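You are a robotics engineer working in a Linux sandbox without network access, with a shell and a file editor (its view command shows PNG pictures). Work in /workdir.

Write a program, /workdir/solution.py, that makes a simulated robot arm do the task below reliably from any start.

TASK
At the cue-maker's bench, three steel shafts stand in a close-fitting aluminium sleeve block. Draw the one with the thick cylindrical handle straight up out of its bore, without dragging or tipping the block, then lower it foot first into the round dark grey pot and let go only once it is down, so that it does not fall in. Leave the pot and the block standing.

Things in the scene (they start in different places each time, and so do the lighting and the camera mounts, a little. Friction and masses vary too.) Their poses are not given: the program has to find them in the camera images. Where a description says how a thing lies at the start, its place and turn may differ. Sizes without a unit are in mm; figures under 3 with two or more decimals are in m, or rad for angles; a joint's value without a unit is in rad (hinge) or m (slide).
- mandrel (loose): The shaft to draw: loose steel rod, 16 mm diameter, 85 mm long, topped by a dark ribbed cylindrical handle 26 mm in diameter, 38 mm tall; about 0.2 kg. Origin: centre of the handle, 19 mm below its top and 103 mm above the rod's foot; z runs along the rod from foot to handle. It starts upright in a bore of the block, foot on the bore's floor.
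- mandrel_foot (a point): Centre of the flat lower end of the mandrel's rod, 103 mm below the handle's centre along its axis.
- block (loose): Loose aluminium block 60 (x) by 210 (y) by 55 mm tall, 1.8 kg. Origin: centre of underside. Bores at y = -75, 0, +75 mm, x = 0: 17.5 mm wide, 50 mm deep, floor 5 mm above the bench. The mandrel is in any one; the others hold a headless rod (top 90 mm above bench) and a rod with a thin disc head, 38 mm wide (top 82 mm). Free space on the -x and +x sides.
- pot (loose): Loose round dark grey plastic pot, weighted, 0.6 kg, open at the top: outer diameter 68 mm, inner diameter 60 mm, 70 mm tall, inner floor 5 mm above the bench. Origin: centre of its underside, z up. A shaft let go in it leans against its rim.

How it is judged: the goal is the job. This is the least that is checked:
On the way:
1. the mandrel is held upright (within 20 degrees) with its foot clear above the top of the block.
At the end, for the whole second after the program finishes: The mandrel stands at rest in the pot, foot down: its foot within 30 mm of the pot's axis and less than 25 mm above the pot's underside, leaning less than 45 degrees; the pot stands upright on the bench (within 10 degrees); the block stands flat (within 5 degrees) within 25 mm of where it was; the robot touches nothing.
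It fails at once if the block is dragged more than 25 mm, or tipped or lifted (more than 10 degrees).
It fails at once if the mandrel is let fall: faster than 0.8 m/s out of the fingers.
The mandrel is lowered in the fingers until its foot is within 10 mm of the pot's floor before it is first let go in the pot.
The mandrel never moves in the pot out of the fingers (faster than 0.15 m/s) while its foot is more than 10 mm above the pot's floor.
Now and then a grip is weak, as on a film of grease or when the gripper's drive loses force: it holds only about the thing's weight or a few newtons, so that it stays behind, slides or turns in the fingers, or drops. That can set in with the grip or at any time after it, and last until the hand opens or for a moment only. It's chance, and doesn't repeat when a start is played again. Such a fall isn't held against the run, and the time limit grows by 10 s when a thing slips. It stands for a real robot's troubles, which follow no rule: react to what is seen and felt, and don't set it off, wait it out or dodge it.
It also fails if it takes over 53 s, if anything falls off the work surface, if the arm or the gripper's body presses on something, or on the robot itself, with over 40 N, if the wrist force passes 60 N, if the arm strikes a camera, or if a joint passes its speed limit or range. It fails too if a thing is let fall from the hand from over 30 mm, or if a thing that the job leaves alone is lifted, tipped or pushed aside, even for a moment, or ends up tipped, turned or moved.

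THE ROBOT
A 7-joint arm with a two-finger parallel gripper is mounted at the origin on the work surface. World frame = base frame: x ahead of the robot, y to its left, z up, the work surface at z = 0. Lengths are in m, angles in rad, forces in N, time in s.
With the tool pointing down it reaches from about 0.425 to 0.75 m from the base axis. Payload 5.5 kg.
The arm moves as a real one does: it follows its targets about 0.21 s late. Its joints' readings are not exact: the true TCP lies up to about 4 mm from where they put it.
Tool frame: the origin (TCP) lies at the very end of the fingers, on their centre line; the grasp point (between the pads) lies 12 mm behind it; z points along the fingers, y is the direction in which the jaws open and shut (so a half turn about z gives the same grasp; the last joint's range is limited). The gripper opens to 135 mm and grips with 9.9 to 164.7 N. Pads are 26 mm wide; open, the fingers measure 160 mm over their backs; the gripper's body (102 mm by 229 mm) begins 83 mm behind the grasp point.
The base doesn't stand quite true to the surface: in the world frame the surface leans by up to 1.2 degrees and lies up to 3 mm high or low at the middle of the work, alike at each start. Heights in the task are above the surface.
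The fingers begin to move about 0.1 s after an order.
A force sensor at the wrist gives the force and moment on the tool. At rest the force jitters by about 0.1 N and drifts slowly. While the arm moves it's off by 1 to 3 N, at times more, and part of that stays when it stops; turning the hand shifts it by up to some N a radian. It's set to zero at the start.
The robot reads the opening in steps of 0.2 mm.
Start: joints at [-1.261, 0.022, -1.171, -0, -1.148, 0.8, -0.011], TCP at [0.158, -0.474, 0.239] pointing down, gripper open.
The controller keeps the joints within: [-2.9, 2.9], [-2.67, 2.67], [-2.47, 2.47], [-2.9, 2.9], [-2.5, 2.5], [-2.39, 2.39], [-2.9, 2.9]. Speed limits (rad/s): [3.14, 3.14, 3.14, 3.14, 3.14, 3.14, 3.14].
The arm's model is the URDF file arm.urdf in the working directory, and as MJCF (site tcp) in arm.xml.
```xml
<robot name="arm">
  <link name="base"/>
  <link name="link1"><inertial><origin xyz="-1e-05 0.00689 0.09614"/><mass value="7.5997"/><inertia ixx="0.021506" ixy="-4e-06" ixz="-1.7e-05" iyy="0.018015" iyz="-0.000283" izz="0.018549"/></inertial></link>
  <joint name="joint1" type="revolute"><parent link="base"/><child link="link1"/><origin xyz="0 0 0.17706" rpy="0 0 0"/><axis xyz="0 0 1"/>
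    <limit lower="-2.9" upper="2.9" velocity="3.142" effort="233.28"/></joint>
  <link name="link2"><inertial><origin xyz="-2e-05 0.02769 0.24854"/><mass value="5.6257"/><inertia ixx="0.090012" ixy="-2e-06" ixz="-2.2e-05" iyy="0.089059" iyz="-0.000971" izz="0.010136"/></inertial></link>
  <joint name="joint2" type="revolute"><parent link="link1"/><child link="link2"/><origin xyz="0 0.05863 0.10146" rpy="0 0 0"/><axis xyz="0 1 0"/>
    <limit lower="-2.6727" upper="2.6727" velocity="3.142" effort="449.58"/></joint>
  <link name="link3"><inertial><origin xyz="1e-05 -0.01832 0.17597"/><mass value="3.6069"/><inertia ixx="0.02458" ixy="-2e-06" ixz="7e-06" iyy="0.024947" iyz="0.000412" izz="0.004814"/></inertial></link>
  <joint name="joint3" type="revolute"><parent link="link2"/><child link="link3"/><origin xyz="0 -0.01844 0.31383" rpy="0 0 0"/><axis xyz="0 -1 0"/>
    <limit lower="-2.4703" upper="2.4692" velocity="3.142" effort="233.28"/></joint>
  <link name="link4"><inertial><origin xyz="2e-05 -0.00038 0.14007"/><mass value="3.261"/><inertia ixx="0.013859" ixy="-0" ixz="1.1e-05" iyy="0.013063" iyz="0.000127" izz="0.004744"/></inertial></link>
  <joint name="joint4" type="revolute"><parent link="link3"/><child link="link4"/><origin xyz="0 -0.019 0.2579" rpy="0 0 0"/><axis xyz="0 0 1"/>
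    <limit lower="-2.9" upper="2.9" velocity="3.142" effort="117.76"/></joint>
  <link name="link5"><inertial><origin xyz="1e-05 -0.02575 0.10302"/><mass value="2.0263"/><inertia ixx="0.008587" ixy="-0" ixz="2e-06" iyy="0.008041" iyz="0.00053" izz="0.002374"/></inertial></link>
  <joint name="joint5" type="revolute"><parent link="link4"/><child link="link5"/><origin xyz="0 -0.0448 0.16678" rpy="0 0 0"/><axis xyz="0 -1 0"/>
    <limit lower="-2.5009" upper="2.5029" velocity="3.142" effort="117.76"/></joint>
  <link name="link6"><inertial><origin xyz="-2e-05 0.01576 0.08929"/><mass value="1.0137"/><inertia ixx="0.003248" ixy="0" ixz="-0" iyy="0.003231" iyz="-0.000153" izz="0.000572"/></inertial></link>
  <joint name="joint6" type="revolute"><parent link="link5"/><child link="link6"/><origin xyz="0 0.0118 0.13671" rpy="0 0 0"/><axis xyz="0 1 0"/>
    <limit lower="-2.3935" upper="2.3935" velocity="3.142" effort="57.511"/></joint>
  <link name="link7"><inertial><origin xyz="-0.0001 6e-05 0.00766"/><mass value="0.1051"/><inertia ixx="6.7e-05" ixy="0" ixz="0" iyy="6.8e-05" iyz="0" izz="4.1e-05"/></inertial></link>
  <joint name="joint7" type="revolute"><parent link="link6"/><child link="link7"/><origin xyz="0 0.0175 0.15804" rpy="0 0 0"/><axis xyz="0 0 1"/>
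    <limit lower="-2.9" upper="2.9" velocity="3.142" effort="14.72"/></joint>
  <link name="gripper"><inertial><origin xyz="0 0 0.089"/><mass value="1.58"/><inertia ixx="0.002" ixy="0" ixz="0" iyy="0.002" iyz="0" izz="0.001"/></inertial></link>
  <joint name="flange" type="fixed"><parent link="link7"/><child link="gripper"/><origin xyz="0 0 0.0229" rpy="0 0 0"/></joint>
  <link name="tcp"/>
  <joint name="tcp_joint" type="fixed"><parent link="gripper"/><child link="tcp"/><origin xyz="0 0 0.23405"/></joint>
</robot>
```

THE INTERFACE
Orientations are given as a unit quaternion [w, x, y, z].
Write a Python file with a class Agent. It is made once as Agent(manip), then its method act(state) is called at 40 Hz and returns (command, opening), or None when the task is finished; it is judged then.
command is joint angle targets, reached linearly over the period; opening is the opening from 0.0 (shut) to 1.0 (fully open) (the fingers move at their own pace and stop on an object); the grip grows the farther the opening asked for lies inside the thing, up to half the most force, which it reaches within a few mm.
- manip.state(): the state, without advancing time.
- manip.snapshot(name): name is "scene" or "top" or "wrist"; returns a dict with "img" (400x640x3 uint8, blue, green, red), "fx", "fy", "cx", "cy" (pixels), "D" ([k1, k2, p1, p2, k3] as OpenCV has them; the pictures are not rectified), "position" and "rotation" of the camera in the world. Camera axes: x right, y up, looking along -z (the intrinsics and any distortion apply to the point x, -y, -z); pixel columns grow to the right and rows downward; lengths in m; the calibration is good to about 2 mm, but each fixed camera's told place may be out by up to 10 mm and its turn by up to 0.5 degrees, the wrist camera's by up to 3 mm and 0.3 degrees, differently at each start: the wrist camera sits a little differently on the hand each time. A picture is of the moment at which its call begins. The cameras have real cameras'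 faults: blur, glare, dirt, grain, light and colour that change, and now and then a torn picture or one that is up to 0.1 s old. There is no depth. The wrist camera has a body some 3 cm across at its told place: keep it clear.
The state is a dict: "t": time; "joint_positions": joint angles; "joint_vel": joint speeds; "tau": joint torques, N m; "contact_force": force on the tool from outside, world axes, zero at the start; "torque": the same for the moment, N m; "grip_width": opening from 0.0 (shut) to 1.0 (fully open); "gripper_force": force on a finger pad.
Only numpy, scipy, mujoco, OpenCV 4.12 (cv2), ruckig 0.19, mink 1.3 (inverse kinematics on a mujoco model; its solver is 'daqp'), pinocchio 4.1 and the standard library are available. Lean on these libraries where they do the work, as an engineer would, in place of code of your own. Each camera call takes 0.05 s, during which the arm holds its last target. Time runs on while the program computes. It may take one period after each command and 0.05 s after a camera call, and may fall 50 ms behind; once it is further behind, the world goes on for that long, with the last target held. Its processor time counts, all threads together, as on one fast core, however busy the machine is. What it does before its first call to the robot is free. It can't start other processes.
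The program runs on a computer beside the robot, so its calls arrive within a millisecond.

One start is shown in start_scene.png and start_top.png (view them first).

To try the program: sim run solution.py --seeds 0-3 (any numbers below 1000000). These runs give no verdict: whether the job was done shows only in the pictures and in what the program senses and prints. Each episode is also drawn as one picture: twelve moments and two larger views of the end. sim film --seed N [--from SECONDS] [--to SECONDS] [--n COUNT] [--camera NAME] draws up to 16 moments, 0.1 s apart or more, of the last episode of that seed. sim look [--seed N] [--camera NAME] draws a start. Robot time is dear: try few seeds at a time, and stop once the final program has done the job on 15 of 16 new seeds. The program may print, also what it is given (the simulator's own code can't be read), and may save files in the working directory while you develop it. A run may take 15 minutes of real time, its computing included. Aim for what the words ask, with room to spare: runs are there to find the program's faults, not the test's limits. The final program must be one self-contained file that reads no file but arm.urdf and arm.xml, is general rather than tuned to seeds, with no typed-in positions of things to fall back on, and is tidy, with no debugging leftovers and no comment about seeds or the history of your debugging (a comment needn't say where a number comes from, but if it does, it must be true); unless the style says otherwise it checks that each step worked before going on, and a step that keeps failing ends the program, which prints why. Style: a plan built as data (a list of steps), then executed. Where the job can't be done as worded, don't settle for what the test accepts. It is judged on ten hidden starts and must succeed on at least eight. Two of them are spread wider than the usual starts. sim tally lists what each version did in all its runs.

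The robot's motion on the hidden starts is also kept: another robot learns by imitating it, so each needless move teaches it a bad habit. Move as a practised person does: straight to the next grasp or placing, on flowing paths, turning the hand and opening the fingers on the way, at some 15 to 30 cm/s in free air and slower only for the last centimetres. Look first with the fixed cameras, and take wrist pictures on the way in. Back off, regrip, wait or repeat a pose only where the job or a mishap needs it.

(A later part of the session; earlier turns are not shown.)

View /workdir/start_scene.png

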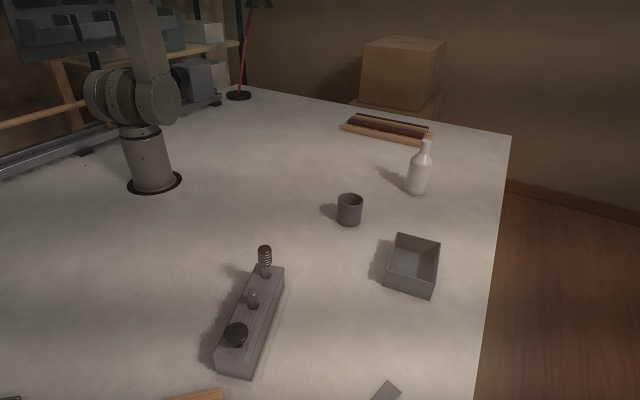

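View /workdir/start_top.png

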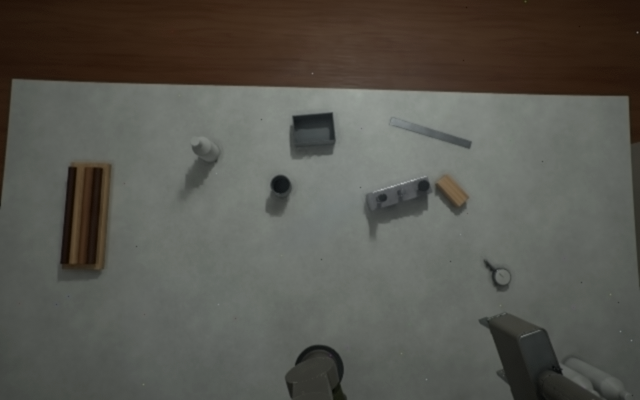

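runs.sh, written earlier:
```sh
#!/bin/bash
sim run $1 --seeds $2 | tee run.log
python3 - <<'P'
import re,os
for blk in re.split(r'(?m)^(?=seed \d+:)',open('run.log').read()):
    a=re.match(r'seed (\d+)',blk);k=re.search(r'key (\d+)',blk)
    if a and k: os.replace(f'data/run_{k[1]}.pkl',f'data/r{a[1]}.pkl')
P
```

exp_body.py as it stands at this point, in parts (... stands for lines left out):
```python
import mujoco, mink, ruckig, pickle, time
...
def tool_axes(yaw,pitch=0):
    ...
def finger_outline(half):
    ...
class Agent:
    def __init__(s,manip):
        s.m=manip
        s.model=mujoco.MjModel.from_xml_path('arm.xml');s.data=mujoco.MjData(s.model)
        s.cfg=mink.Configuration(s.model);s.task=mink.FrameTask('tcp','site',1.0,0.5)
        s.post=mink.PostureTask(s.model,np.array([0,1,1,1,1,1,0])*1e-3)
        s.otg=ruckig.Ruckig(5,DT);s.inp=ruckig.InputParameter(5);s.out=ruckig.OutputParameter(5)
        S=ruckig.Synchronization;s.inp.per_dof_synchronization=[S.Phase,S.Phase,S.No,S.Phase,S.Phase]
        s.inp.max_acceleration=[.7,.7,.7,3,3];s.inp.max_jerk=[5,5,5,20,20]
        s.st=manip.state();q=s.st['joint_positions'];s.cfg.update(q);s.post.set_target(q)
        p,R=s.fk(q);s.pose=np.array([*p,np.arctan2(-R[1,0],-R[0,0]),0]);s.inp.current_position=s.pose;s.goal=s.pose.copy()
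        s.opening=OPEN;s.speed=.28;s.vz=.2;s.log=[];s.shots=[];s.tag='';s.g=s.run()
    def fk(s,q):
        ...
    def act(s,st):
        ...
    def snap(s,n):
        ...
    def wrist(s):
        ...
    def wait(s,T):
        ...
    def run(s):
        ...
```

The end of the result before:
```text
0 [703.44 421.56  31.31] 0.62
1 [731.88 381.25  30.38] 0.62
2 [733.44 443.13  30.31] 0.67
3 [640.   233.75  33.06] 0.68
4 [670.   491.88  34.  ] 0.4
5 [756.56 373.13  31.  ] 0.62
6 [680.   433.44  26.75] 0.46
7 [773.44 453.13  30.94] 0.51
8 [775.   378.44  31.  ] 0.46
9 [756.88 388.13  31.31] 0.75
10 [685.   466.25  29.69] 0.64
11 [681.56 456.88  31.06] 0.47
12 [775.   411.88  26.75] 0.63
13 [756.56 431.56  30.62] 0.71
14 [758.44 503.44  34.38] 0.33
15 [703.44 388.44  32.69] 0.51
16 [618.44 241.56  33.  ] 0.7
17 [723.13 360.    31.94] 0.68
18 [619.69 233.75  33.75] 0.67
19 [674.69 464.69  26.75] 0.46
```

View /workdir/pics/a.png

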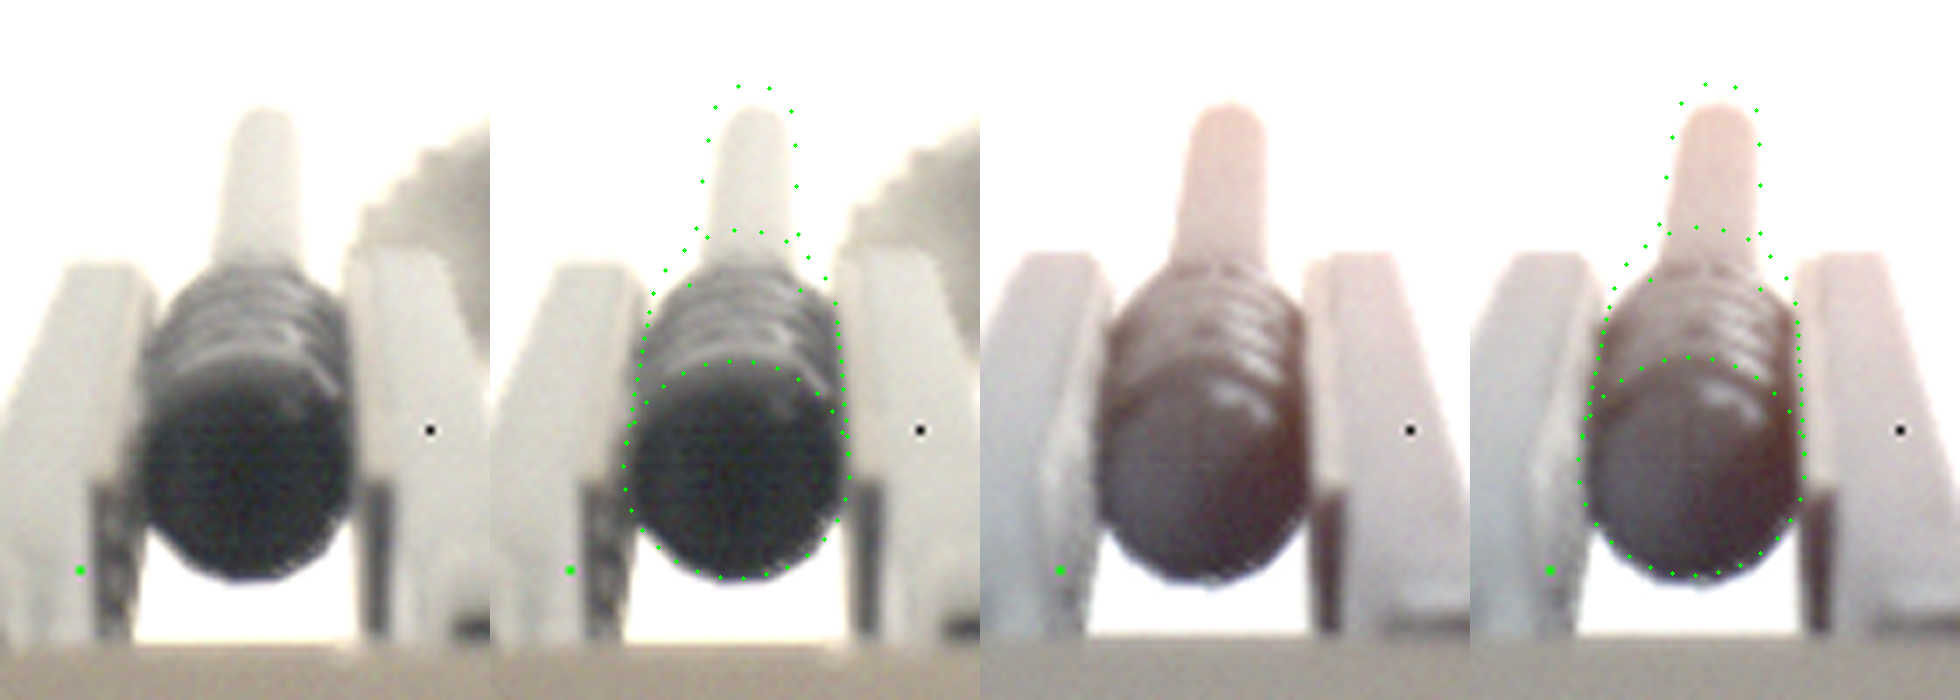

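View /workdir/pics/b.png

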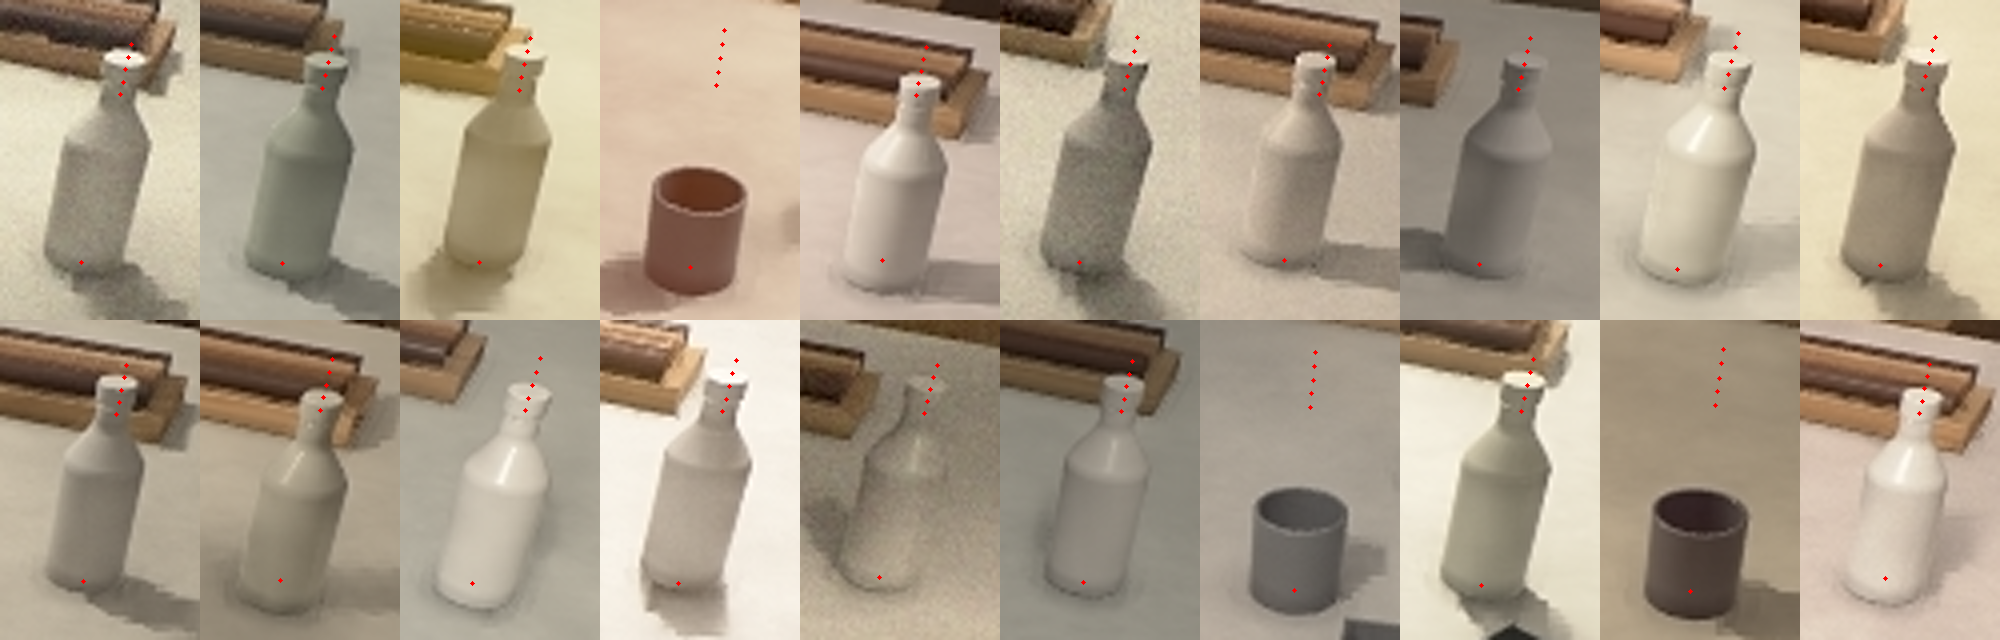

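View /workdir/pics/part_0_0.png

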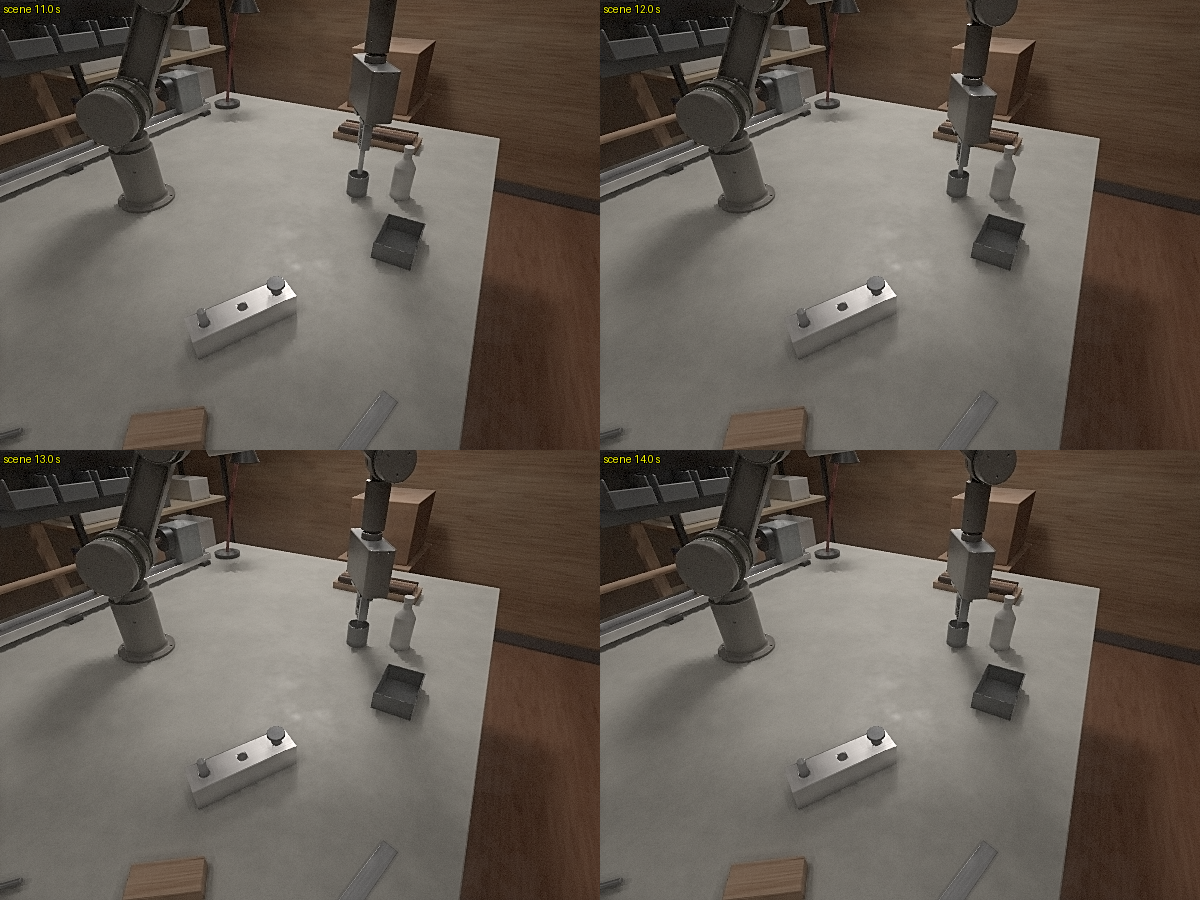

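```bash
cd /workdir; cat > solution.py <<'E'
"""Draw the handled mandrel out of the sleeve block and stand it in the pot.

Things are found by fitting their known outlines to the edges in the pictures: first in the two
fixed cameras, then in the wrist camera on the way in. The job is the list of steps PLAN at the end
of the file. A step that sees or feels something wrong raises a Mishap, which names the list of
steps in REMEDIES to go on with.
"""
import itertools
from collections import Counter, deque, namedtuple

import cv2
import mink
import mujoco
import numpy as np
import ruckig
from scipy.spatial.transform import Rotation

cv2.setNumThreads(1)

UP = np.array([0.0, 0.0, 1.0])
PERIOD = 0.025

# The things (m).
HANDLE_R, HANDLE_HALF, RIBBED_LENGTH = 0.013, 0.019, 0.030
ROD_R, FOOT = 0.008, 0.103
FLOOR = 0.005  # of the bores and of the pot
BLOCK_HALF_X, BLOCK_HALF_Y, BLOCK_H = 0.030, 0.105, 0.055
BORES = (-0.075, 0.0, 0.075)
DISC_R, DISC_TOP, PLAIN_TOP = 0.019, 0.082, 0.090
POT_R, POT_INNER_R, POT_H = 0.034, 0.030, 0.070

# The hand (m, N).
FULL_OPENING, APPROACH_OPENING, NARROW_OPENING, GRIP_OPENING = 0.135, 0.070, 0.050, 0.021
PAD_HALF, FINGER_THICKNESS = 0.013, 0.0125
GRASP_DEPTH = 0.014  # of the handle's centre behind the finger tips
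FIRM_GRIP = 30.0

# The motion (m/s, m).
CRUISE, VERTICAL, CLOSING_IN, DRAWING, TOUCHING = 0.28, 0.20, 0.11, 0.07, 0.012
TRAVEL_HEIGHT = 0.17  # of the empty finger tips
CARRY_HEIGHT = 0.12  # of the mandrel's foot

MAX_FAILURES = 3  # of any one step


class Mishap(Exception):
    """A step did not work; `remedy` is a key of REMEDIES."""

    def __init__(self, why, remedy):
        super().__init__(why)
        self.remedy = remedy


# ---------------------------------------------------------------------------------- geometry

def unit(v):
    return v / np.linalg.norm(v)


def heading(angle):
    return np.array([np.cos(angle), np.sin(angle), 0.0])


def azimuth(v):
    return np.arctan2(v[1], v[0])


def wrap(angle):
    return (angle + np.pi) % (2 * np.pi) - np.pi


def leaning(toward, lean):
    return np.sin(lean) * heading(toward) + np.cos(lean) * UP


def apart(a, b):
    """Horizontal distance."""
    return np.hypot(a[0] - b[0], a[1] - b[1])


def tool_axes(yaw, pitch):
    """The jaws open level, across `yaw`; the hand's body lies along leaning(yaw, pitch)."""
    return Rotation.from_euler("ZY", [yaw, np.pi + pitch]).as_matrix()


class Shaft(namedtuple("Shaft", "centre axis")):
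    """The mandrel's pose: the centre of its handle and the direction from foot to handle."""

    @property
    def foot(self):
        return self.centre - FOOT * self.axis

    @property
    def lean(self):
        return np.arccos(np.clip(self.axis[2], -1, 1))


def bore(block, index):
    """Where a bore's axis meets the bench, for a block at (x, y, yaw)."""
    return np.array([block[0], block[1], 0.0]) + BORES[index] * heading(block[2] + np.pi / 2)


def standing(at):
    return Shaft(np.array([at[0], at[1], FLOOR + FOOT]), UP)


def block_corners(block):
    across, along = BLOCK_HALF_X * heading(block[2]), BLOCK_HALF_Y * heading(block[2] + np.pi / 2)
    return bore(block, 1) + np.array([across - along, across + along, along - across, -across - along])


# ---------------------------------------------------------------------------------- outlines
# An outline is an array of edge samples as seen from `eye`, each a point followed by a tangent.

def line(a, b, n):
    s = (np.arange(n)[:, None] + 0.5) / n
    return np.hstack([a + s * (b - a), np.tile(unit(b - a), (n, 1))])


def arc(centre, e1, e2, radius, half_angle, n):
    a = half_angle * ((2 * np.arange(n)[:, None] + 1) / n - 1)
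    return np.hstack([centre + radius * (np.cos(a) * e1 + np.sin(a) * e2),
                      np.cos(a) * e2 - np.sin(a) * e1])


def ring(centre, radius, n):
    return arc(centre, heading(0), heading(np.pi / 2), radius, np.pi, n)


def cylinder(eye, top, axis, radius, length, sides, cap, base):
    """So many samples on each side, round the top and on the near half of the base."""
    sight = eye - top
    near = unit(sight - (sight @ axis) * axis)
    side = np.cross(axis, near)
    graze = np.arccos(min(radius / (sight @ near), 0.9))
    bottom = top - length * axis
    flanks = [radius * (np.cos(graze) * near + s * np.sin(graze) * side) for s in (-1, 1)]
    return np.vstack([line(top + d, bottom + d, sides) for d in flanks]
                     + [arc(top, near, side, radius, np.pi, cap),
                        arc(bottom, near, side, radius, graze, base)])


def block_outline(eye, block):
    corners, rise, parts = block_corners(block), BLOCK_H * UP, []
    for a, b, n in zip(corners, np.roll(corners, -1, 0), (24, 8, 24, 8)):
        parts.append(line(a + rise, b + rise, n))
        if unit(np.cross(b - a, UP)) @ unit(eye - a) > 0.2:
            parts += [line(a, b, n // 2), line(a, a + rise, 3), line(b, b + rise, 3)]
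    return np.vstack(parts)


def mandrel_outline(eye, shaft, shown=FOOT - HANDLE_HALF, sides=8):
    """`shown` is the length of rod in view below the handle."""
    centre, axis = shaft
    return np.vstack([
        cylinder(eye, centre + HANDLE_HALF * axis, axis, HANDLE_R, RIBBED_LENGTH, sides, 28, 6),
        cylinder(eye, centre - HANDLE_HALF * axis, axis, ROD_R, shown, round(shown / 0.008), 0, 8)])


def rack_outline(eye, block, order):
    """The block with the mandrel, the disc-headed rod and the plain rod in the bores `order`."""
    mandrel, disc, plain = (bore(block, i) for i in order)
    return np.vstack([
        block_outline(eye, block),
        mandrel_outline(eye, standing(mandrel), FLOOR + FOOT - HANDLE_HALF - BLOCK_H),
        ring(disc + DISC_TOP * UP, DISC_R, 32),
        cylinder(eye, plain + PLAIN_TOP * UP, UP, ROD_R, PLAIN_TOP - BLOCK_H, 4, 12, 4)])


def pot_outline(eye, pot):
    top = np.array([pot[0], pot[1], POT_H])
    return np.vstack([cylinder(eye, top, UP, POT_R, POT_H, 10, 36, 12), ring(top, POT_INNER_R, 24)])


def finger_outline(opening, side):
    """One finger's silhouette in the wrist camera, in the tool frame."""
    def at(x, y, z):
        return np.array([x, side * (opening / 2 + y), z])
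    return np.vstack([line(at(PAD_HALF, 0.0118, -0.003), at(PAD_HALF, FINGER_THICKNESS, -0.05), 16),
                      line(at(PAD_HALF, 0.003, -0.002), at(PAD_HALF, 0.011, -0.002), 8),
                      line(at(0.011, 0.0006, -0.002), at(-0.011, 0.0006, -0.002), 8),
                      line(at(-PAD_HALF, 0.0004, -0.004), at(-PAD_HALF, 0.0004, -0.025), 6)])


# ---------------------------------------------------------------------------------- vision

def edge_field(grey, blur):
    """Edge strength (0 to 1, whatever the light) times (cos, sin) of twice the edge's direction."""
    level = cv2.GaussianBlur(np.log(grey + 20), (0, 0), blur)
    gx = cv2.Sobel(level, cv2.CV_32F, 1, 0, scale=1 / 8)
    gy = cv2.Sobel(level, cv2.CV_32F, 0, 1, scale=1 / 8)
    size = cv2.magnitude(gx, gy) + 1e-6
    gain = 1 / (size * (size + 0.015 + 2 * float(np.median(size[::4, ::4]))))
    return cv2.merge([(gy * gy - gx * gx) * gain, -2 * gx * gy * gain])


def doubled(tangents):
    angle = 2 * np.arctan2(tangents[:, 1], tangents[:, 0])
    return np.stack([np.cos(angle), np.sin(angle)], 1).astype(np.float32)


Fit = namedtuple("Fit", "score x")


def best(fits):
    return max(fits, key=lambda fit: fit.score)


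class View:
    """A picture with its camera."""

    def __init__(self, shot):
        self.grey = cv2.cvtColor(shot["img"], cv2.COLOR_BGR2GRAY).astype(np.float32)
        self.field = edge_field(self.grey, 0.9)
        self.focal = np.array([shot["fx"], shot["fy"]])
        self.centre = np.array([shot["cx"], shot["cy"]])
        self.radial = np.array(shot["D"])[[0, 1, 4]]
        self.eye = np.array(shot["position"], float)
        self.axes = Rotation.from_quat(shot["rotation"], scalar_first=True).as_matrix() * [1, -1, -1]

    def project(self, points):
        p = (points - self.eye) @ self.axes
        xy = p[..., :2] / np.maximum(p[..., 2:], 1e-3)
        r2 = np.minimum(xy[..., :1] ** 2 + xy[..., 1:] ** 2, 2.0)
        k1, k2, k3 = self.radial
        return xy * (1 + r2 * (k1 + r2 * (k2 + r2 * k3))) * self.focal + self.centre

    def hide(self, points):
        """Ignore the edges within the hull of these points."""
        hull = cv2.convexHull(self.project(points).round().astype(np.int32))
        cv2.fillConvexPoly(self.field, hull, (0, 0))
        cv2.polylines(self.field, [hull], True, (0, 0), 4)

    def fit(self, outline, guess, span, n=9, rounds=2):
        """The x within about `span` of `guess` at which outline(eye, x) lies best on the edges.

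        Each round searches a finer grid of n values a parameter, with the projection linearised.
        """
        x, span = np.array(guess, float), np.array(span, float)
        grid = np.array(list(itertools.product(np.linspace(-1, 1, n), repeat=len(x))), np.float32)
        for _ in range(rounds):
            edges = outline(self.eye, x)
            pixels = self.project(edges[:, :3])
            wanted = doubled(self.project(edges[:, :3] + 1e-4 * edges[:, 3:]) - pixels)
            slopes = [(self.project(outline(self.eye, x + 1e-7 * step)[:, :3]) - pixels).ravel() / 1e-7
                      for step in np.diag(span)]
            trials = pixels.astype(np.float32).ravel() + grid @ np.array(slopes, np.float32)
            found = cv2.remap(self.field, trials.reshape(len(grid), -1, 2), None, cv2.INTER_LINEAR)
            scores = found.reshape(len(grid), -1) @ wanted.ravel() / len(edges)
            x += grid[scores.argmax()] * span
            span *= 2.5 / (n - 1)
        return Fit(float(scores.max()), x)


class PlanView:
    """Searches the whole of the arm's working area for flat outlines at a given height."""

    CELL = 0.004
    GRID = np.stack(np.meshgrid(0.13 + CELL * np.arange(192), CELL * np.arange(-160, 160)), -1)

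    def __init__(self, view, height):
        points = np.dstack([self.GRID, np.full(self.GRID.shape[:2], height)])
        pixels = view.project(points).astype(np.float32)
        flat = cv2.remap(view.grey, pixels, None, cv2.INTER_LINEAR, borderMode=cv2.BORDER_REPLICATE)
        self.spectrum = cv2.dft(edge_field(flat, 0.7))

    def match(self, edges):
        """The score of the outline, given about the origin, at each place of GRID."""
        kernel = np.zeros_like(self.spectrum)
        cells = np.round(edges[:, :2] / self.CELL).astype(int)
        np.add.at(kernel, (cells[:, 1], cells[:, 0]), doubled(edges[:, 3:]) / len(edges))
        product = cv2.mulSpectrums(self.spectrum, cv2.dft(kernel), 0, conjB=True)
        return cv2.idft(product, flags=cv2.DFT_SCALE)[..., 0].copy()

    @staticmethod
    def peaks(score, count):
        tops = np.argwhere(score == cv2.dilate(score, np.ones((11, 11), np.uint8)))
        return [tuple(cell) for cell in tops[np.argsort(-score[tuple(tops.T)])[:count]]]


def block_candidates(top):
    """Likely (x, y, yaw) of the block: a rectangle of its size with round heads over its bores."""
    origin = np.zeros(3)
    heads = np.maximum(PlanView(top, DISC_TOP).match(ring(origin, DISC_R, 48)),
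                       PlanView(top, FLOOR + FOOT + HANDLE_HALF).match(ring(origin, HANDLE_R, 48)))
    heads = cv2.dilate(heads, np.ones((3, 3), np.uint8))
    face, yaws, maps = PlanView(top, BLOCK_H), np.radians(np.arange(0, 180, 4)), []
    for yaw in yaws:
        c = block_corners((0, 0, yaw))
        score = face.match(np.vstack([line(c[i - 1], c[i], n) for i, n in enumerate((20, 70, 20, 70))]))
        for i in range(len(BORES)):
            cells = np.round(bore((0, 0, yaw), i)[:2] / PlanView.CELL).astype(int)
            score += 0.3 * np.roll(heads, -cells, (1, 0))
        maps.append(score)
    maps = np.array(maps)
    return [np.append(PlanView.GRID[cell], yaws[maps[:, cell[0], cell[1]].argmax()])
            for cell in PlanView.peaks(maps.max(0), 3)]


def find_block(top, scene):
    """The block's pose as each fixed camera has it, and the order of the shafts."""
    fits = []
    for guess in block_candidates(top):
        in_top = top.fit(block_outline, guess, (0.008, 0.008, 0.07), 7).x
        in_scene = scene.fit(block_outline, in_top, (0.036, 0.036, 0.04), 15).x
        for order in itertools.permutations(range(len(BORES))):
            def outline(eye, block):
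                return rack_outline(eye, block, order)
            a, b = (view.fit(outline, block, (0.003, 0.003, 0.03), 7, 1)
                    for view, block in ((top, in_top), (scene, in_scene)))
            fits.append(Fit((a.score + b.score) / 2, (a.x, b.x, order)))
    return best(fits)


def find_pot(top, scene, disagreement):
    """The pot's place as each fixed camera has it; they differ by roughly `disagreement`."""
    rims = PlanView(top, POT_H).match(ring(np.zeros(3), (POT_R + POT_INNER_R) / 2, 64))
    fits = []
    for cell in PlanView.peaks(rims, 6):
        a = top.fit(pot_outline, PlanView.GRID[cell], (0.006, 0.006), 7)
        b = scene.fit(pot_outline, a.x + disagreement, (0.028, 0.028), 21)
        fits.append(Fit((a.score + b.score) / 2, (a.x, b.x)))
    return best(fits)

#FIND#

# ---------------------------------------------------------------------------------- motion

class Arm:
    """Steers the tool's (x, y, z, yaw, pitch) smoothly toward a goal that may change at any time.

    The height runs on its own clock, so that rising and sinking blend with moves across.
    """

    def __init__(self):
        self.model = mujoco.MjModel.from_xml_path("arm.xml")
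        self.measured = mink.Configuration(self.model)
        self.commanded = mink.Configuration(self.model)
        self.tool_task = mink.FrameTask("tcp", "site", position_cost=1.0, orientation_cost=0.5)
        self.posture_task = mink.PostureTask(self.model, np.array([0, 1, 1, 1, 1, 1, 0]) * 1e-3)
        speeds = {self.model.joint(i).name: 1.0 for i in range(self.model.njnt)}
        self.limits = [mink.ConfigurationLimit(self.model, min_distance_from_limits=0.04),
                       mink.VelocityLimit(self.model, speeds)]
        self.generator = ruckig.Ruckig(5, PERIOD)
        self.path, self.next = ruckig.InputParameter(5), ruckig.OutputParameter(5)
        together, alone = ruckig.Synchronization.Phase, ruckig.Synchronization.No
        self.path.per_dof_synchronization = [together, together, alone, together, together]
        self.path.max_acceleration = [0.7, 0.7, 0.8, 3.0, 2.0]
        self.path.max_jerk = [5.0, 5.0, 6.0, 20.0, 15.0]
        self.top_speed = np.array([CRUISE, CRUISE, VERTICAL, 1.3, 0.8])
        self.opening = FULL_OPENING
        self.forces = deque(maxlen=20)

    def start(self, state):
        self.sense(state)
        self.commanded.update(state["joint_positions"])
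        self.posture_task.set_target(state["joint_positions"])
        self.goal = np.array([*self.tcp, azimuth(-self.axes[:, 0]), 0.0])
        self.path.current_position = self.goal

    def sense(self, state):
        self.time = state["t"]
        self.measured.update(state["joint_positions"])
        tool = self.measured.data.site("tcp")
        self.tcp, self.axes = tool.xpos.copy(), tool.xmat.reshape(3, 3).copy()
        self.width = state["grip_width"] * FULL_OPENING
        self.grip_force = state["gripper_force"]
        self.forces.append(np.array(state["contact_force"]))

    @property
    def pose(self):
        """Where the command is now; the arm itself is a little behind."""
        return np.array(self.path.current_position)

    def force(self, samples=2):
        return np.mean(list(self.forces)[-samples:], 0)

    def move_across(self, place, yaw=None, pitch=None):
        way = np.abs(place[:2] - self.pose[:2]) + 1e-6
        self.top_speed[:2] = CRUISE * way.max() / np.linalg.norm(way)
        self.goal[:2] = place[:2]
        if yaw is not None:
            self.goal[3:] = yaw, pitch

    def move_height(self, z, speed, final_speed=0.0):
        self.goal[2], self.top_speed[2] = z, speed
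        self.path.target_velocity = [0.0, 0.0, final_speed, 0.0, 0.0]

    def brake(self):
        """Come to rest smoothly, a little further on."""
        self.goal = self.pose + 0.25 * np.array(self.path.current_velocity)
        self.move_height(self.goal[2], VERTICAL)

    def hold_height(self):
        """Stop rising or sinking at once, where the arm really is."""
        for name, value in (("current_position", self.tcp[2]), ("current_velocity", 0.0),
                            ("current_acceleration", 0.0)):
            values = getattr(self.path, name)
            values[2] = value
            setattr(self.path, name, values)
        self.move_height(self.tcp[2], TOUCHING)

    def command(self):
        self.path.target_position, self.path.max_velocity = self.goal, self.top_speed
        self.generator.update(self.path, self.next)
        self.next.pass_to_input(self.path)
        pose = self.pose
        self.tool_task.set_target(mink.SE3.from_rotation_and_translation(
            mink.SO3.from_matrix(tool_axes(*pose[3:])), pose[:3]))
        for _ in range(2):
            speed = mink.solve_ik(self.commanded, [self.tool_task, self.posture_task], PERIOD, "daqp",
                                  damping=1e-7, limits=self.limits)
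            self.commanded.integrate_inplace(speed, PERIOD)
        return self.commanded.q, self.opening / FULL_OPENING


# ---------------------------------------------------------------------------------- the job

class Agent:
    """Each step is a generator, which yields once a control period."""

    def __init__(self, manip):
        self.manip = manip
        self.arm = Arm()
        self.arm.start(manip.state())
        self.block = self.order = self.pot = None
        self.mandrel = None  # where it was last seen out of the hand
        self.site = "bore"  # what it rests in or on there: "bore", "pot" or "bench"
        self.held = None  # its pose in the tool frame
        self.mount = np.zeros(3)  # the wrist camera's true place less its told place, tool frame
        self.program = self.execute(PLAN)

    def act(self, state):
        self.arm.sense(state)
        try:
            next(self.program)
        except StopIteration:
            return None
        return self.arm.command()

    def execute(self, plan):
        steps, failures = deque(plan), Counter()
        while steps:
            step = steps.popleft()
            try:
                yield from step.action(self)
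            except Mishap as mishap:
                failures[step.name] += 1
                print(f"{self.arm.time:.1f} s, '{step.name}': {mishap}")
                if failures[step.name] >= MAX_FAILURES:
                    print(f"Giving up: '{step.name}' keeps failing.")
                    self.arm.brake()
                    yield from self.pause(0.6)
                    return
                steps = deque(REMEDIES[mishap.remedy])
        print("Done: the mandrel stands in the pot.")

    # ------------------------------------------------------------------ waiting and feeling

    def until(self, condition, *checks, patience=8.0):
        deadline = self.arm.time + patience
        while not condition():
            for check in checks:
                check()
            if self.arm.time > deadline:
                raise Mishap("the arm does not get where it is sent",
                             "fetch again" if self.held is None else "aim again")
            yield

    def pause(self, seconds, *checks):
        end = self.arm.time + seconds - 1e-6
        yield from self.until(lambda: self.arm.time >= end, *checks)

    def check_held(self):
        if self.arm.width < 2 * HANDLE_R - 0.003:
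            self.held = None
            raise Mishap("the mandrel is out of the fingers", "fetch again")

    def in_hand(self):
        """The held mandrel's pose in the world."""
        return Shaft(self.arm.tcp + self.arm.axes @ self.held.centre, self.arm.axes @ self.held.axis)

    # ------------------------------------------------------------------ looking

    def wrist_view(self):
        view = View(self.manip.snapshot("wrist"))
        view.eye += self.arm.axes @ self.mount
        return view

    def hide_hand(self, view):
        arm = self.arm
        for side in (-1, 1):
            finger = itertools.product((-PAD_HALF, PAD_HALF), (0, FINGER_THICKNESS), (0, -0.09))
            view.hide(arm.tcp + ((np.array(list(finger)) + [0, arm.width / 2, 0]) * [1, side, 1]) @ arm.axes.T)
        body = itertools.product((-0.051, 0.051), (-0.115, 0.115), (-0.095, -0.16))
        view.hide(arm.tcp + np.array(list(body)) @ arm.axes.T)
        if self.held is not None:
            view.hide(mandrel_outline(view.eye, self.in_hand())[:, :3])

    def calibrate_wrist(self):
        """Find the wrist camera's true place from where it sees the fingers."""
        arm = self.arm
        fingers = np.vstack([finger_outline(arm.width, side) for side in (-1, 1)])

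        def outline(_, shift):
            return np.hstack([arm.tcp + (fingers[:, :3] - shift) @ arm.axes.T, fingers[:, 3:] @ arm.axes.T])
        fit = View(self.manip.snapshot("wrist")).fit(outline, np.zeros(3), np.full(3, 0.005), 9, 3)
        self.mount = fit.x
        return fit.score

    def watch_grip(self, view):
        """Follow the mandrel if it has slid or turned in the fingers; returns how far it slid."""
        arm, (centre, axis) = self.arm, self.in_hand()

        def moved(x):
            return Shaft(centre - x[0] * UP, Rotation.from_rotvec(x[1] * arm.axes[:, 1]).apply(axis))

        def search(starts):
            return best(view.fit(lambda eye, x: mandrel_outline(eye, moved(x), sides=2), start, (0.006, 0.12), 11)
                        for start in starts)
        same = view.fit(lambda eye, x: mandrel_outline(eye, moved(x), sides=2), (0, 0), (0.003, 0.05))
        other = search((slide, 0) for slide in (0.009, 0.019, 0.029))
        if max(same.score, other.score) < 0.35:
            other = search(itertools.product((0, 0.012), np.radians(np.arange(-75, 76, 15))))
        self.note("grip", same, other)
        if other.score < max(0.35, same.score + 0.06):
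            return 0.0
        centre, axis = moved(other.x)
        self.held = Shaft(arm.axes.T @ (centre - arm.tcp), arm.axes.T @ axis)
        return other.x[0]

    def sight_mandrel(self, first):
        """Where a wrist picture has the mandrel that is to be grasped, or None."""
        view = self.wrist_view()
        self.hide_hand(view)
        centre, axis = self.mandrel
        if self.site == "bore" and first:
            rack = view.fit(lambda eye, x: rack_outline(eye, x, self.order), self.block, (0.024, 0.024, 0.05), 15)
            self.note("rack", rack)
            if rack.score < 0.25:
                return None
            self.block = rack.x
            centre = standing(bore(self.block, self.order[0])).centre
        shown = FOOT - HANDLE_HALF if self.site == "bench" else FLOOR + FOOT - HANDLE_HALF - BLOCK_H

        def moved(x):
            return Shaft(centre + [x[0], x[1], 0], Rotation.from_rotvec(x[2] * UP).apply(axis))
        reach = 0.012 if first and self.site != "bore" else 0.006
        fit = view.fit(lambda eye, x: mandrel_outline(eye, moved(x), shown), np.zeros(3), (reach, reach, 0.15), 13)
        self.note("mandrel", fit, moved(fit.x).centre)
        return moved(fit.x) if fit.score > 0.3 else None

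    def note(self, *a):
        pass

    # ------------------------------------------------------------------ steps

    def survey(self):
        """Find the block, the mandrel in it and the pot with the fixed cameras."""
        yield
        fingers = self.calibrate_wrist()
        top, scene = (View(self.manip.snapshot(name)) for name in ("top", "scene"))
        block = find_block(top, scene)
        in_top, in_scene, self.order = block.x
        pot = find_pot(top, scene, (in_scene - in_top)[:2])
        self.note("survey", fingers, block, pot)
        for name, score, least in (("fingers", fingers, 0.4), ("block", block.score, 0.3), ("pot", pot.score, 0.4)):
            if score < least:
                raise Mishap(f"cannot make out the {name}", "survey again")
        self.block, self.pot = (in_top + in_scene) / 2, np.mean(pot.x, 0)
        self.mandrel = standing(bore(self.block, self.order[0]))

#GRASP#

    def reach(self):
        """Bring the hand over the mandrel, turning it and setting the fingers on the way."""
        arm = self.arm
        self.grasp = self.choose_grasp()
        target = self.grasp_point()
        arm.opening = APPROACH_OPENING if self.site == "bore" else NARROW_OPENING
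        if apart(arm.pose, target) > 0.02 or np.abs(arm.pose[3:] - self.grasp).max() > 0.1:
            travel_time = apart(arm.pose, target) / CRUISE
            sinking = arm.pose[2] > TRAVEL_HEIGHT
            arm.move_height(TRAVEL_HEIGHT, min(0.07 / (travel_time + 0.1), VERTICAL) if sinking else VERTICAL)
            yield from self.until(lambda: arm.pose[2] > TRAVEL_HEIGHT - 0.03)
        arm.move_across(target, *self.grasp)
        yield from self.until(lambda: apart(arm.pose, target) < 0.03
                              and np.abs(arm.pose[3:] - self.grasp).max() < 0.15)

    def close_in(self):
        """Sink round the handle, correcting the aim with wrist pictures."""
        arm = self.arm
        gate = min(self.mandrel.centre[2] + HANDLE_HALF + 0.02, arm.pose[2])
        arm.move_height(gate, CLOSING_IN / 2)
        yield from self.until(lambda: apart(arm.tcp, arm.goal) < 0.03)
        resting = arm.force(12)

        def check_free():
            if np.linalg.norm(arm.force() - resting) > 9.0:
                arm.hold_height()
                raise Mishap("the fingers have met something", "fetch again")
        sightings, misses = [], 0
        while len(sightings) < 2 or arm.pose[2] > self.grasp_point()[2] + 0.008:
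            seen = self.sight_mandrel(first=not sightings)
            if seen is not None:
                sightings.append(seen)
                centre, axis = np.median(sightings[-3:], 0)
                self.mandrel = Shaft(centre, unit(axis))
                target = self.grasp_point()
                arm.move_across(target)
                if apart(arm.pose, target) < 0.014:
                    arm.move_height(target[2], CLOSING_IN)
            else:
                misses += 1
                if misses > 3 and len(sightings) < 2:
                    raise Mishap("the wrist camera does not find the mandrel", "fetch again")
                if misses > 12:
                    raise Mishap("the wrist camera has lost the mandrel", "fetch again")
            yield from self.pause(0.2, check_free)
        yield from self.until(lambda: np.linalg.norm(arm.tcp - arm.goal[:3]) < 0.006, check_free, patience=2.0)

    def grip(self):
        """Close the fingers, slowly for the last millimetres."""
        arm = self.arm
        while arm.opening > GRIP_OPENING:
            pace = 0.16 if arm.opening > 2 * HANDLE_R + 0.008 else 0.04
            arm.opening = max(arm.opening - pace * PERIOD, GRIP_OPENING)
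            yield
        deadline = arm.time + 0.5
        yield from self.until(lambda: arm.grip_force > FIRM_GRIP or arm.time > deadline)
        self.note("gripped", arm.width, arm.grip_force)
        if abs(arm.width - 2 * HANDLE_R) > 0.003:
            raise Mishap(f"the fingers closed to {arm.width * 1000:.0f} mm, not on the handle", "fetch again")
        if arm.grip_force < FIRM_GRIP:
            raise Mishap(f"the grip has only {arm.grip_force:.0f} N", "grip again")
        centre = arm.axes.T @ (self.mandrel.centre - arm.tcp)
        self.held = Shaft(centre * [1, 0, 1], unit(arm.axes.T @ self.mandrel.axis * [1, 0, 1]))

    def draw(self):
        """Lift straight up until the foot is free, watching for binding and slipping."""
        arm = self.arm
        resting, start = arm.force(3), arm.tcp[2]
        foot_height = FLOOR + 0.02 if self.site == "pot" else CARRY_HEIGHT
        top = foot_height + np.linalg.norm(self.in_hand().foot - arm.tcp)
        if self.site != "bore":
            arm.move_height(top, VERTICAL)
            free = min(top - 0.006, start + 0.11)
            yield from self.until(lambda: arm.tcp[2] > free, self.check_held)
            return

        def check_drawing():
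            self.check_held()
            if arm.pose[2] - start > BLOCK_H - FLOOR - 0.01:
                arm.move_height(top, VERTICAL)
            if self.in_hand().foot[2] > BLOCK_H - 0.02:
                return
            if np.linalg.norm(arm.force(3) - resting) > 9.0:
                raise Mishap("the mandrel binds in its bore", "put back and grip again")
            if arm.grip_force < FIRM_GRIP:
                raise Mishap("the grip has lost its force", "put back and grip again")
        arm.move_height(top, DRAWING)
        yield from self.until(lambda: arm.tcp[2] > start + 0.014, check_drawing)
        if self.watch_grip(self.wrist_view()) > 0.005:
            raise Mishap("the mandrel slides in the fingers", "put back and grip again")
        yield from self.until(lambda: self.in_hand().foot[2] > BLOCK_H + 0.008, check_drawing)

#AIM#

    def carry(self):
        """Take the mandrel over the pot, checking the pot's place and the grip on the way in."""
        arm = self.arm
        self.aim_at_pot()
        yield from self.until(lambda: apart(arm.pose, arm.goal) < 0.06
                              and np.abs(arm.pose[3:] - arm.goal[3:]).max() < 0.15, self.check_held)
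        sightings = [self.pot]
        for _ in range(3):
            view = self.wrist_view()
            self.watch_grip(view)
            self.hide_hand(view)
            fit = view.fit(pot_outline, self.pot, (0.026, 0.026), 21)
            self.note("pot", fit)
            if fit.score > 0.25:
                sightings.append(fit.x)
            self.pot = np.median(sightings[-3:], 0)
            self.aim_at_pot()
            if len(sightings) > 1 and self.site != "pot":
                arm.move_height(self.height_for(POT_H + 0.015), CLOSING_IN)
            yield from self.pause(0.175, self.check_held)
        if len(sightings) < 2:
            raise Mishap("the wrist camera does not find the pot", "aim again")
        yield from self.until(lambda: apart(arm.tcp, arm.goal) < 0.012, self.check_held)

    def height_for(self, foot_height):
        """The tool's height that puts the held mandrel's foot at this height."""
        return foot_height - (tool_axes(*self.arm.goal[3:]) @ self.held.foot)[2]

    def set_down(self):
        """Lower the mandrel until its foot is felt to bear on the floor of the pot or bore."""
        arm = self.arm
        lowest = self.height_for(FLOOR - 0.012)

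        def rise_in_force():
            return arm.force(1)[2] - np.median([force[2] for force in list(arm.forces)[:-5]])
        arm.move_height(min(self.height_for(FLOOR + 0.007), arm.pose[2] - 0.001), 0.15, -TOUCHING)
        watched = False
        while arm.pose[2] > arm.goal[2] + 0.0005 and rise_in_force() < 8.0:
            self.check_held()
            if not watched and arm.pose[2] < arm.goal[2] + 0.04:
                watched = True
                if self.watch_grip(self.wrist_view()):
                    arm.move_height(self.height_for(FLOOR + 0.007), 0.15, -TOUCHING)
            yield
        while arm.pose[2] > lowest + 0.0005:
            arm.move_height(lowest, TOUCHING)
            hanging = np.median([force[2] for force in list(arm.forces)[:-5]])
            yield from self.until(lambda: rise_in_force() > 3.0 or arm.pose[2] < lowest + 0.0005, self.check_held)
            hanging = arm.force(1)[2] - rise_in_force()
            if arm.pose[2] > lowest + 0.0005:
                arm.hold_height()
                yield from self.pause(0.15, self.check_held)
                if arm.force(3)[2] - hanging > 1.5:
                    break
        if self.in_hand().foot[2] > FLOOR + 0.007:
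            self.watch_grip(self.wrist_view())
        self.note("down", self.in_hand().foot, arm.force(3))
        if self.in_hand().foot[2] > FLOOR + 0.009:
            raise Mishap("the mandrel has met something above the floor", "aim again")

    def let_go(self):
        """Open the fingers clear of the handle."""
        arm = self.arm
        if self.held is not None:
            self.mandrel, self.held = self.in_hand(), None
        arm.opening = NARROW_OPENING
        yield from self.until(lambda: arm.width > NARROW_OPENING - 0.012, patience=2.0)

#REST#

Step = namedtuple("Step", "name action")

PICK = [Step("close in", Agent.close_in),
        Step("grip", Agent.grip),
        Step("draw", Agent.draw)]
PLACE = [Step("carry", Agent.carry),
         Step("lower into the pot", Agent.set_down),
         Step("let go", Agent.let_go),
         Step("withdraw", Agent.withdraw),
         Step("check the result", Agent.check_result)]
PLAN = [Step("survey", Agent.survey), Step("reach", Agent.reach), *PICK, *PLACE]

REMEDIES = {
    "survey again": PLAN,
    "grip again": [Step("let go", Agent.let_go), *PICK, *PLACE],
    "put back and grip again": [Step("put back", Agent.set_down), Step("let go", Agent.let_go), *PICK, *PLACE],
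    "fetch again": [Step("find the mandrel", Agent.find_again), Step("reach", Agent.reach), *PICK, *PLACE],
    "aim again": [Step("lift clear", Agent.lift_clear), *PLACE],
}
E
cp solution.py tmpl.py
cat > mk1.py <<'E'
t=open('tmpl.py').read()
t=t.replace('#GRASP#','''    def choose_grasp(self):
        return np.array([azimuth(self.mandrel.centre), 0.0])

    def grasp_point(self):
        return self.mandrel.centre - GRASP_DEPTH * UP
''').replace('#AIM#','''    def aim_at_pot(self):
        yaw = azimuth(self.pot)
        self.arm.move_across(self.pot - (tool_axes(yaw, 0) @ self.held.foot)[:2], yaw, 0.0)
''').replace('#REST#','''    def withdraw(self):
        self.arm.move_height(TRAVEL_HEIGHT, VERTICAL)
        yield from self.until(lambda: self.arm.tcp[2] > TRAVEL_HEIGHT - 0.005)

    def check_result(self):
        yield
        for n in ('wrist','top','scene'): self.manip.snapshot(n)

    def lift_clear(self):
        self.arm.move_height(self.height_for(CARRY_HEIGHT), VERTICAL)
        yield from self.until(lambda: self.in_hand().foot[2] > CARRY_HEIGHT - 0.02, self.check_held)

    def find_again(self):
        self.arm.brake(); self.arm.opening=FULL_OPENING
        for i in range(4):
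            yield from self.pause(0.8)
            for n in ('wrist','top','scene'): self.manip.snapshot(n)
        raise SystemError
''')
open('solution.py','w').write(t)
E
python3 mk1.py
cat > wrap.py <<'E'

import pickle as _pk, traceback as _tb
np.set_printoptions(precision=4, suppress=True, linewidth=200)
_Base = Agent
class _M:
    def __init__(s, m, a): s.m, s.a = m, a
    def state(s): return s.m.state()
    def snapshot(s, n):
        sh = s.m.snapshot(n); a = s.a
        if n == 'top' and a.key is None: a.key = int(abs(sh['position'][0]) * 1e7)
        a.shots.append(dict(sh, name=n, tag=a.tag, st=a.st, p=a.arm.tcp, R=a.arm.axes, width=a.arm.width)); return sh
class Agent(_Base):
    def __init__(s, m):
        s.log, s.shots, s.key, s.tag, s.fault_t, s.fired = [], [], None, '', None, False
        super().__init__(_M(m, s))
    def note(s, *a):
        if VERBOSE: print(f'  {s.arm.time:.2f}', *[f'({x.score:.2f} {x.x})' if isinstance(x, Fit) else x for x in a])
    def act(s, st):
        s.st = st
        try: r = super().act(st)
        except Exception: _tb.print_exc(file=__import__('sys').stdout); r = None
        if r is None:
            print('key', s.key)
            _pk.dump(dict(log=s.log, shots=s.shots, block=s.block, order=s.order, pot=s.pot, mount=s.mount), open(f'/workdir/data/run_{s.key}.pkl', 'wb')); return None
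        s.tag = s.program.gi_frame.f_locals['step'].name
        r = fault(s, r)
        s.log.append(dict(st, p=s.arm.tcp, R=s.arm.axes, cmd=s.arm.pose, q=r[0], op=r[1] * .135, tag=s.tag))
        return r
VERBOSE = True
def fault(s, r): return r
E
cat solution.py wrap.py > dev.py; ./runs.sh dev.py 2-5
```

```text
seed 2: ran (7.66 s, 0.13 s of it while the program computed)
  peaks (forces smoothed over 0.04 s; joint_speed as a share of its limit): {'wrist_N': 1.39, 'joint_speed': 0.18}
  printed:
      0.03 survey 0.7429484724998474 (0.46 (array([ 0.6119, -0.1494,  2.3369]), array([ 0.6024, -0.1494,  2.3626]), (2, 0, 1))) (0.79 (array([0.5288, 0.25  ]), array([0.5113, 0.2595])))
      2.41 rack (0.13 [ 0.5941 -0.1528  2.3355])
      2.61 rack (0.19 [ 0.605  -0.1563  2.3194])
      2.81 rack (0.18 [ 0.6015 -0.1522  2.3837])
      3.01 rack (0.17 [ 0.6009 -0.1516  2.3964])
    3.0 s, 'close in': the wrist camera does not find the mandrel
    Traceback (most recent call last):
      File "/workdir/dev.py", line 803, in act
        try: r = super().act(st)
                 ~~~~~~~~~~~^^^^
      File "/workdir/dev.py", line 436, in act
        next(self.program)
        ~~~~^^^^^^^^^^^^^^
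      File "/workdir/dev.py", line 446, in execute
        yield from step.action(self)
      File "/workdir/dev.py", line 762, in find_again
        raise SystemError
    SystemError
    key 4512530
seed 3: ran (12.57 s, 0.19 s of it while the program computed)
  peaks (forces smoothed over 0.04 s; joint_speed as a share of its limit): {'wrist_N': 11.07, 'joint_speed': 0.2}
  printed:
      0.03 survey 0.770754337310791 (0.53 (array([ 0.437 , -0.1711,  1.9514]), array([ 0.439 , -0.1648,  1.9237]), (0, 1, 2))) (0.76 (array([0.6452, 0.2268]), array([0.6402, 0.2324])))
      2.44 rack (0.40 [ 0.4364 -0.1639  1.9207])
      2.44 mandrel (0.26 [-0.0022  0.     -0.1812]) [ 0.5047 -0.1382  0.108 ]
      2.64 rack (0.50 [ 0.4364 -0.1639  1.9207])
      2.64 mandrel (0.49 [-0.0012 -0.0004 -0.1812]) [ 0.5057 -0.1386  0.108 ]
      2.84 mandrel (0.46 [ 0.      0.001  -0.1812]) [ 0.5057 -0.1376  0.108 ]
      3.04 mandrel (0.33 [-0.0022  0.001  -0.1812]) [ 0.5034 -0.1371  0.108 ]
      3.24 mandrel (0.21 [-0.0014  0.     -0.1812]) [ 0.5043 -0.1376  0.108 ]
      4.27 gripped 0.02508626812666469 63.462158516049385
      4.84 grip (0.48 [-0.002  -0.0656]) (0.42 [0.0018 0.132 ])
      6.82 grip (0.71 [-0.001 -0.025]) (0.59 [0.0015 0.018 ])
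      6.82 pot (0.34 [0.6199 0.2004])
      6.99 grip (0.66 [-0.0015 -0.0375]) (0.54 [0.0015 0.042 ])
      6.99 pot (0.42 [0.6056 0.1858])
      7.17 grip (0.61 [-0.0018 -0.0414]) (0.53 [0.0015 0.09  ])
      7.17 pot (0.46 [0.6043 0.1903])
      8.32 grip (0.62 [-0.0015 -0.0289]) (0.44 [0.0015 0.108 ])
      9.94 down [0.6059 0.1905 0.002 ] [-2.1042 -0.8014 10.483 ]
    Done: the mandrel stands in the pot.
    key 4638169
seed 4: ran (7.8 s, 0.2 s of it while the program computed)
  peaks (forces smoothed over 0.04 s; joint_speed as a share of its limit): {'wrist_N': 1.32, 'joint_speed': 0.18}
  printed:
      0.03 survey 0.7324734926223755 (0.57 (array([ 0.586 , -0.215 ,  2.2572]), array([ 0.5861, -0.2162,  2.3131]), (1, 0, 2))) (0.77 (array([0.5   , 0.3092]), array([0.491 , 0.3255])))
      2.55 rack (0.16 [ 0.5941 -0.2259  2.2833])
      2.75 rack (0.21 [ 0.5901 -0.2212  2.3428])
      2.95 rack (0.21 [ 0.5907 -0.2215  2.3402])
      3.15 rack (0.21 [ 0.5907 -0.2206  2.3441])
    3.1 s, 'close in': the wrist camera does not find the mandrel
    Traceback (most recent call last):
      File "/workdir/dev.py", line 803, in act
        try: r = super().act(st)
                 ~~~~~~~~~~~^^^^
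      File "/workdir/dev.py", line 436, in act
        next(self.program)
        ~~~~^^^^^^^^^^^^^^
      File "/workdir/dev.py", line 446, in execute
        yield from step.action(self)
      File "/workdir/dev.py", line 762, in find_again
        raise SystemError
    SystemError
    key 4382475
seed 5: ran (7.87 s, 0.12 s of it while the program computed)
  peaks (forces smoothed over 0.04 s; joint_speed as a share of its limit): {'wrist_N': 1.34, 'joint_speed': 0.18}
  printed:
      0.03 survey 0.7521883249282837 (0.52 (array([ 0.5444, -0.1999,  1.7256]), array([ 0.5487, -0.204 ,  1.7423]), (0, 2, 1))) (0.75 (array([0.6428, 0.15  ]), array([0.6401, 0.1494])))
      2.62 rack (0.38 [ 0.549  -0.2036  1.7483])
      2.62 mandrel (0.15 [-0.0022 -0.0002 -0.1812]) [ 0.6206 -0.1905  0.108 ]
      2.83 rack (0.41 [ 0.5472 -0.2042  1.749 ])
      2.83 mandrel (0.22 [-0.006   0.0014 -0.1812]) [ 0.615  -0.1895  0.108 ]
      3.02 rack (0.42 [ 0.5478 -0.2042  1.7276])
      3.02 mandrel (0.22 [-0.0073  0.0032 -0.1812]) [ 0.6146 -0.1892  0.108 ]
      3.23 rack (0.42 [ 0.5478 -0.2036  1.7541])
      3.23 mandrel (0.23 [-0.0073  0.0002 -0.1812]) [ 0.6143 -0.1897  0.108 ]
    3.2 s, 'close in': the wrist camera does not find the mandrel
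    Traceback (most recent call last):
      File "/workdir/dev.py", line 803, in act
        try: r = super().act(st)
                 ~~~~~~~~~~~^^^^
      File "/workdir/dev.py", line 436, in act
        next(self.program)
        ~~~~^^^^^^^^^^^^^^
      File "/workdir/dev.py", line 446, in execute
        yield from step.action(self)
      File "/workdir/dev.py", line 762, in find_again
        raise SystemError
    SystemError
    key 4484739
seed 2 drawn, picture: /workdir/pics/film_26_2.png
seed 3 drawn, picture: /workdir/pics/film_26_3.png
seed 4 drawn, picture: /workdir/pics/film_26_4.png
seed 5 drawn, picture: /workdir/pics/film_26_5.png
4 run
```

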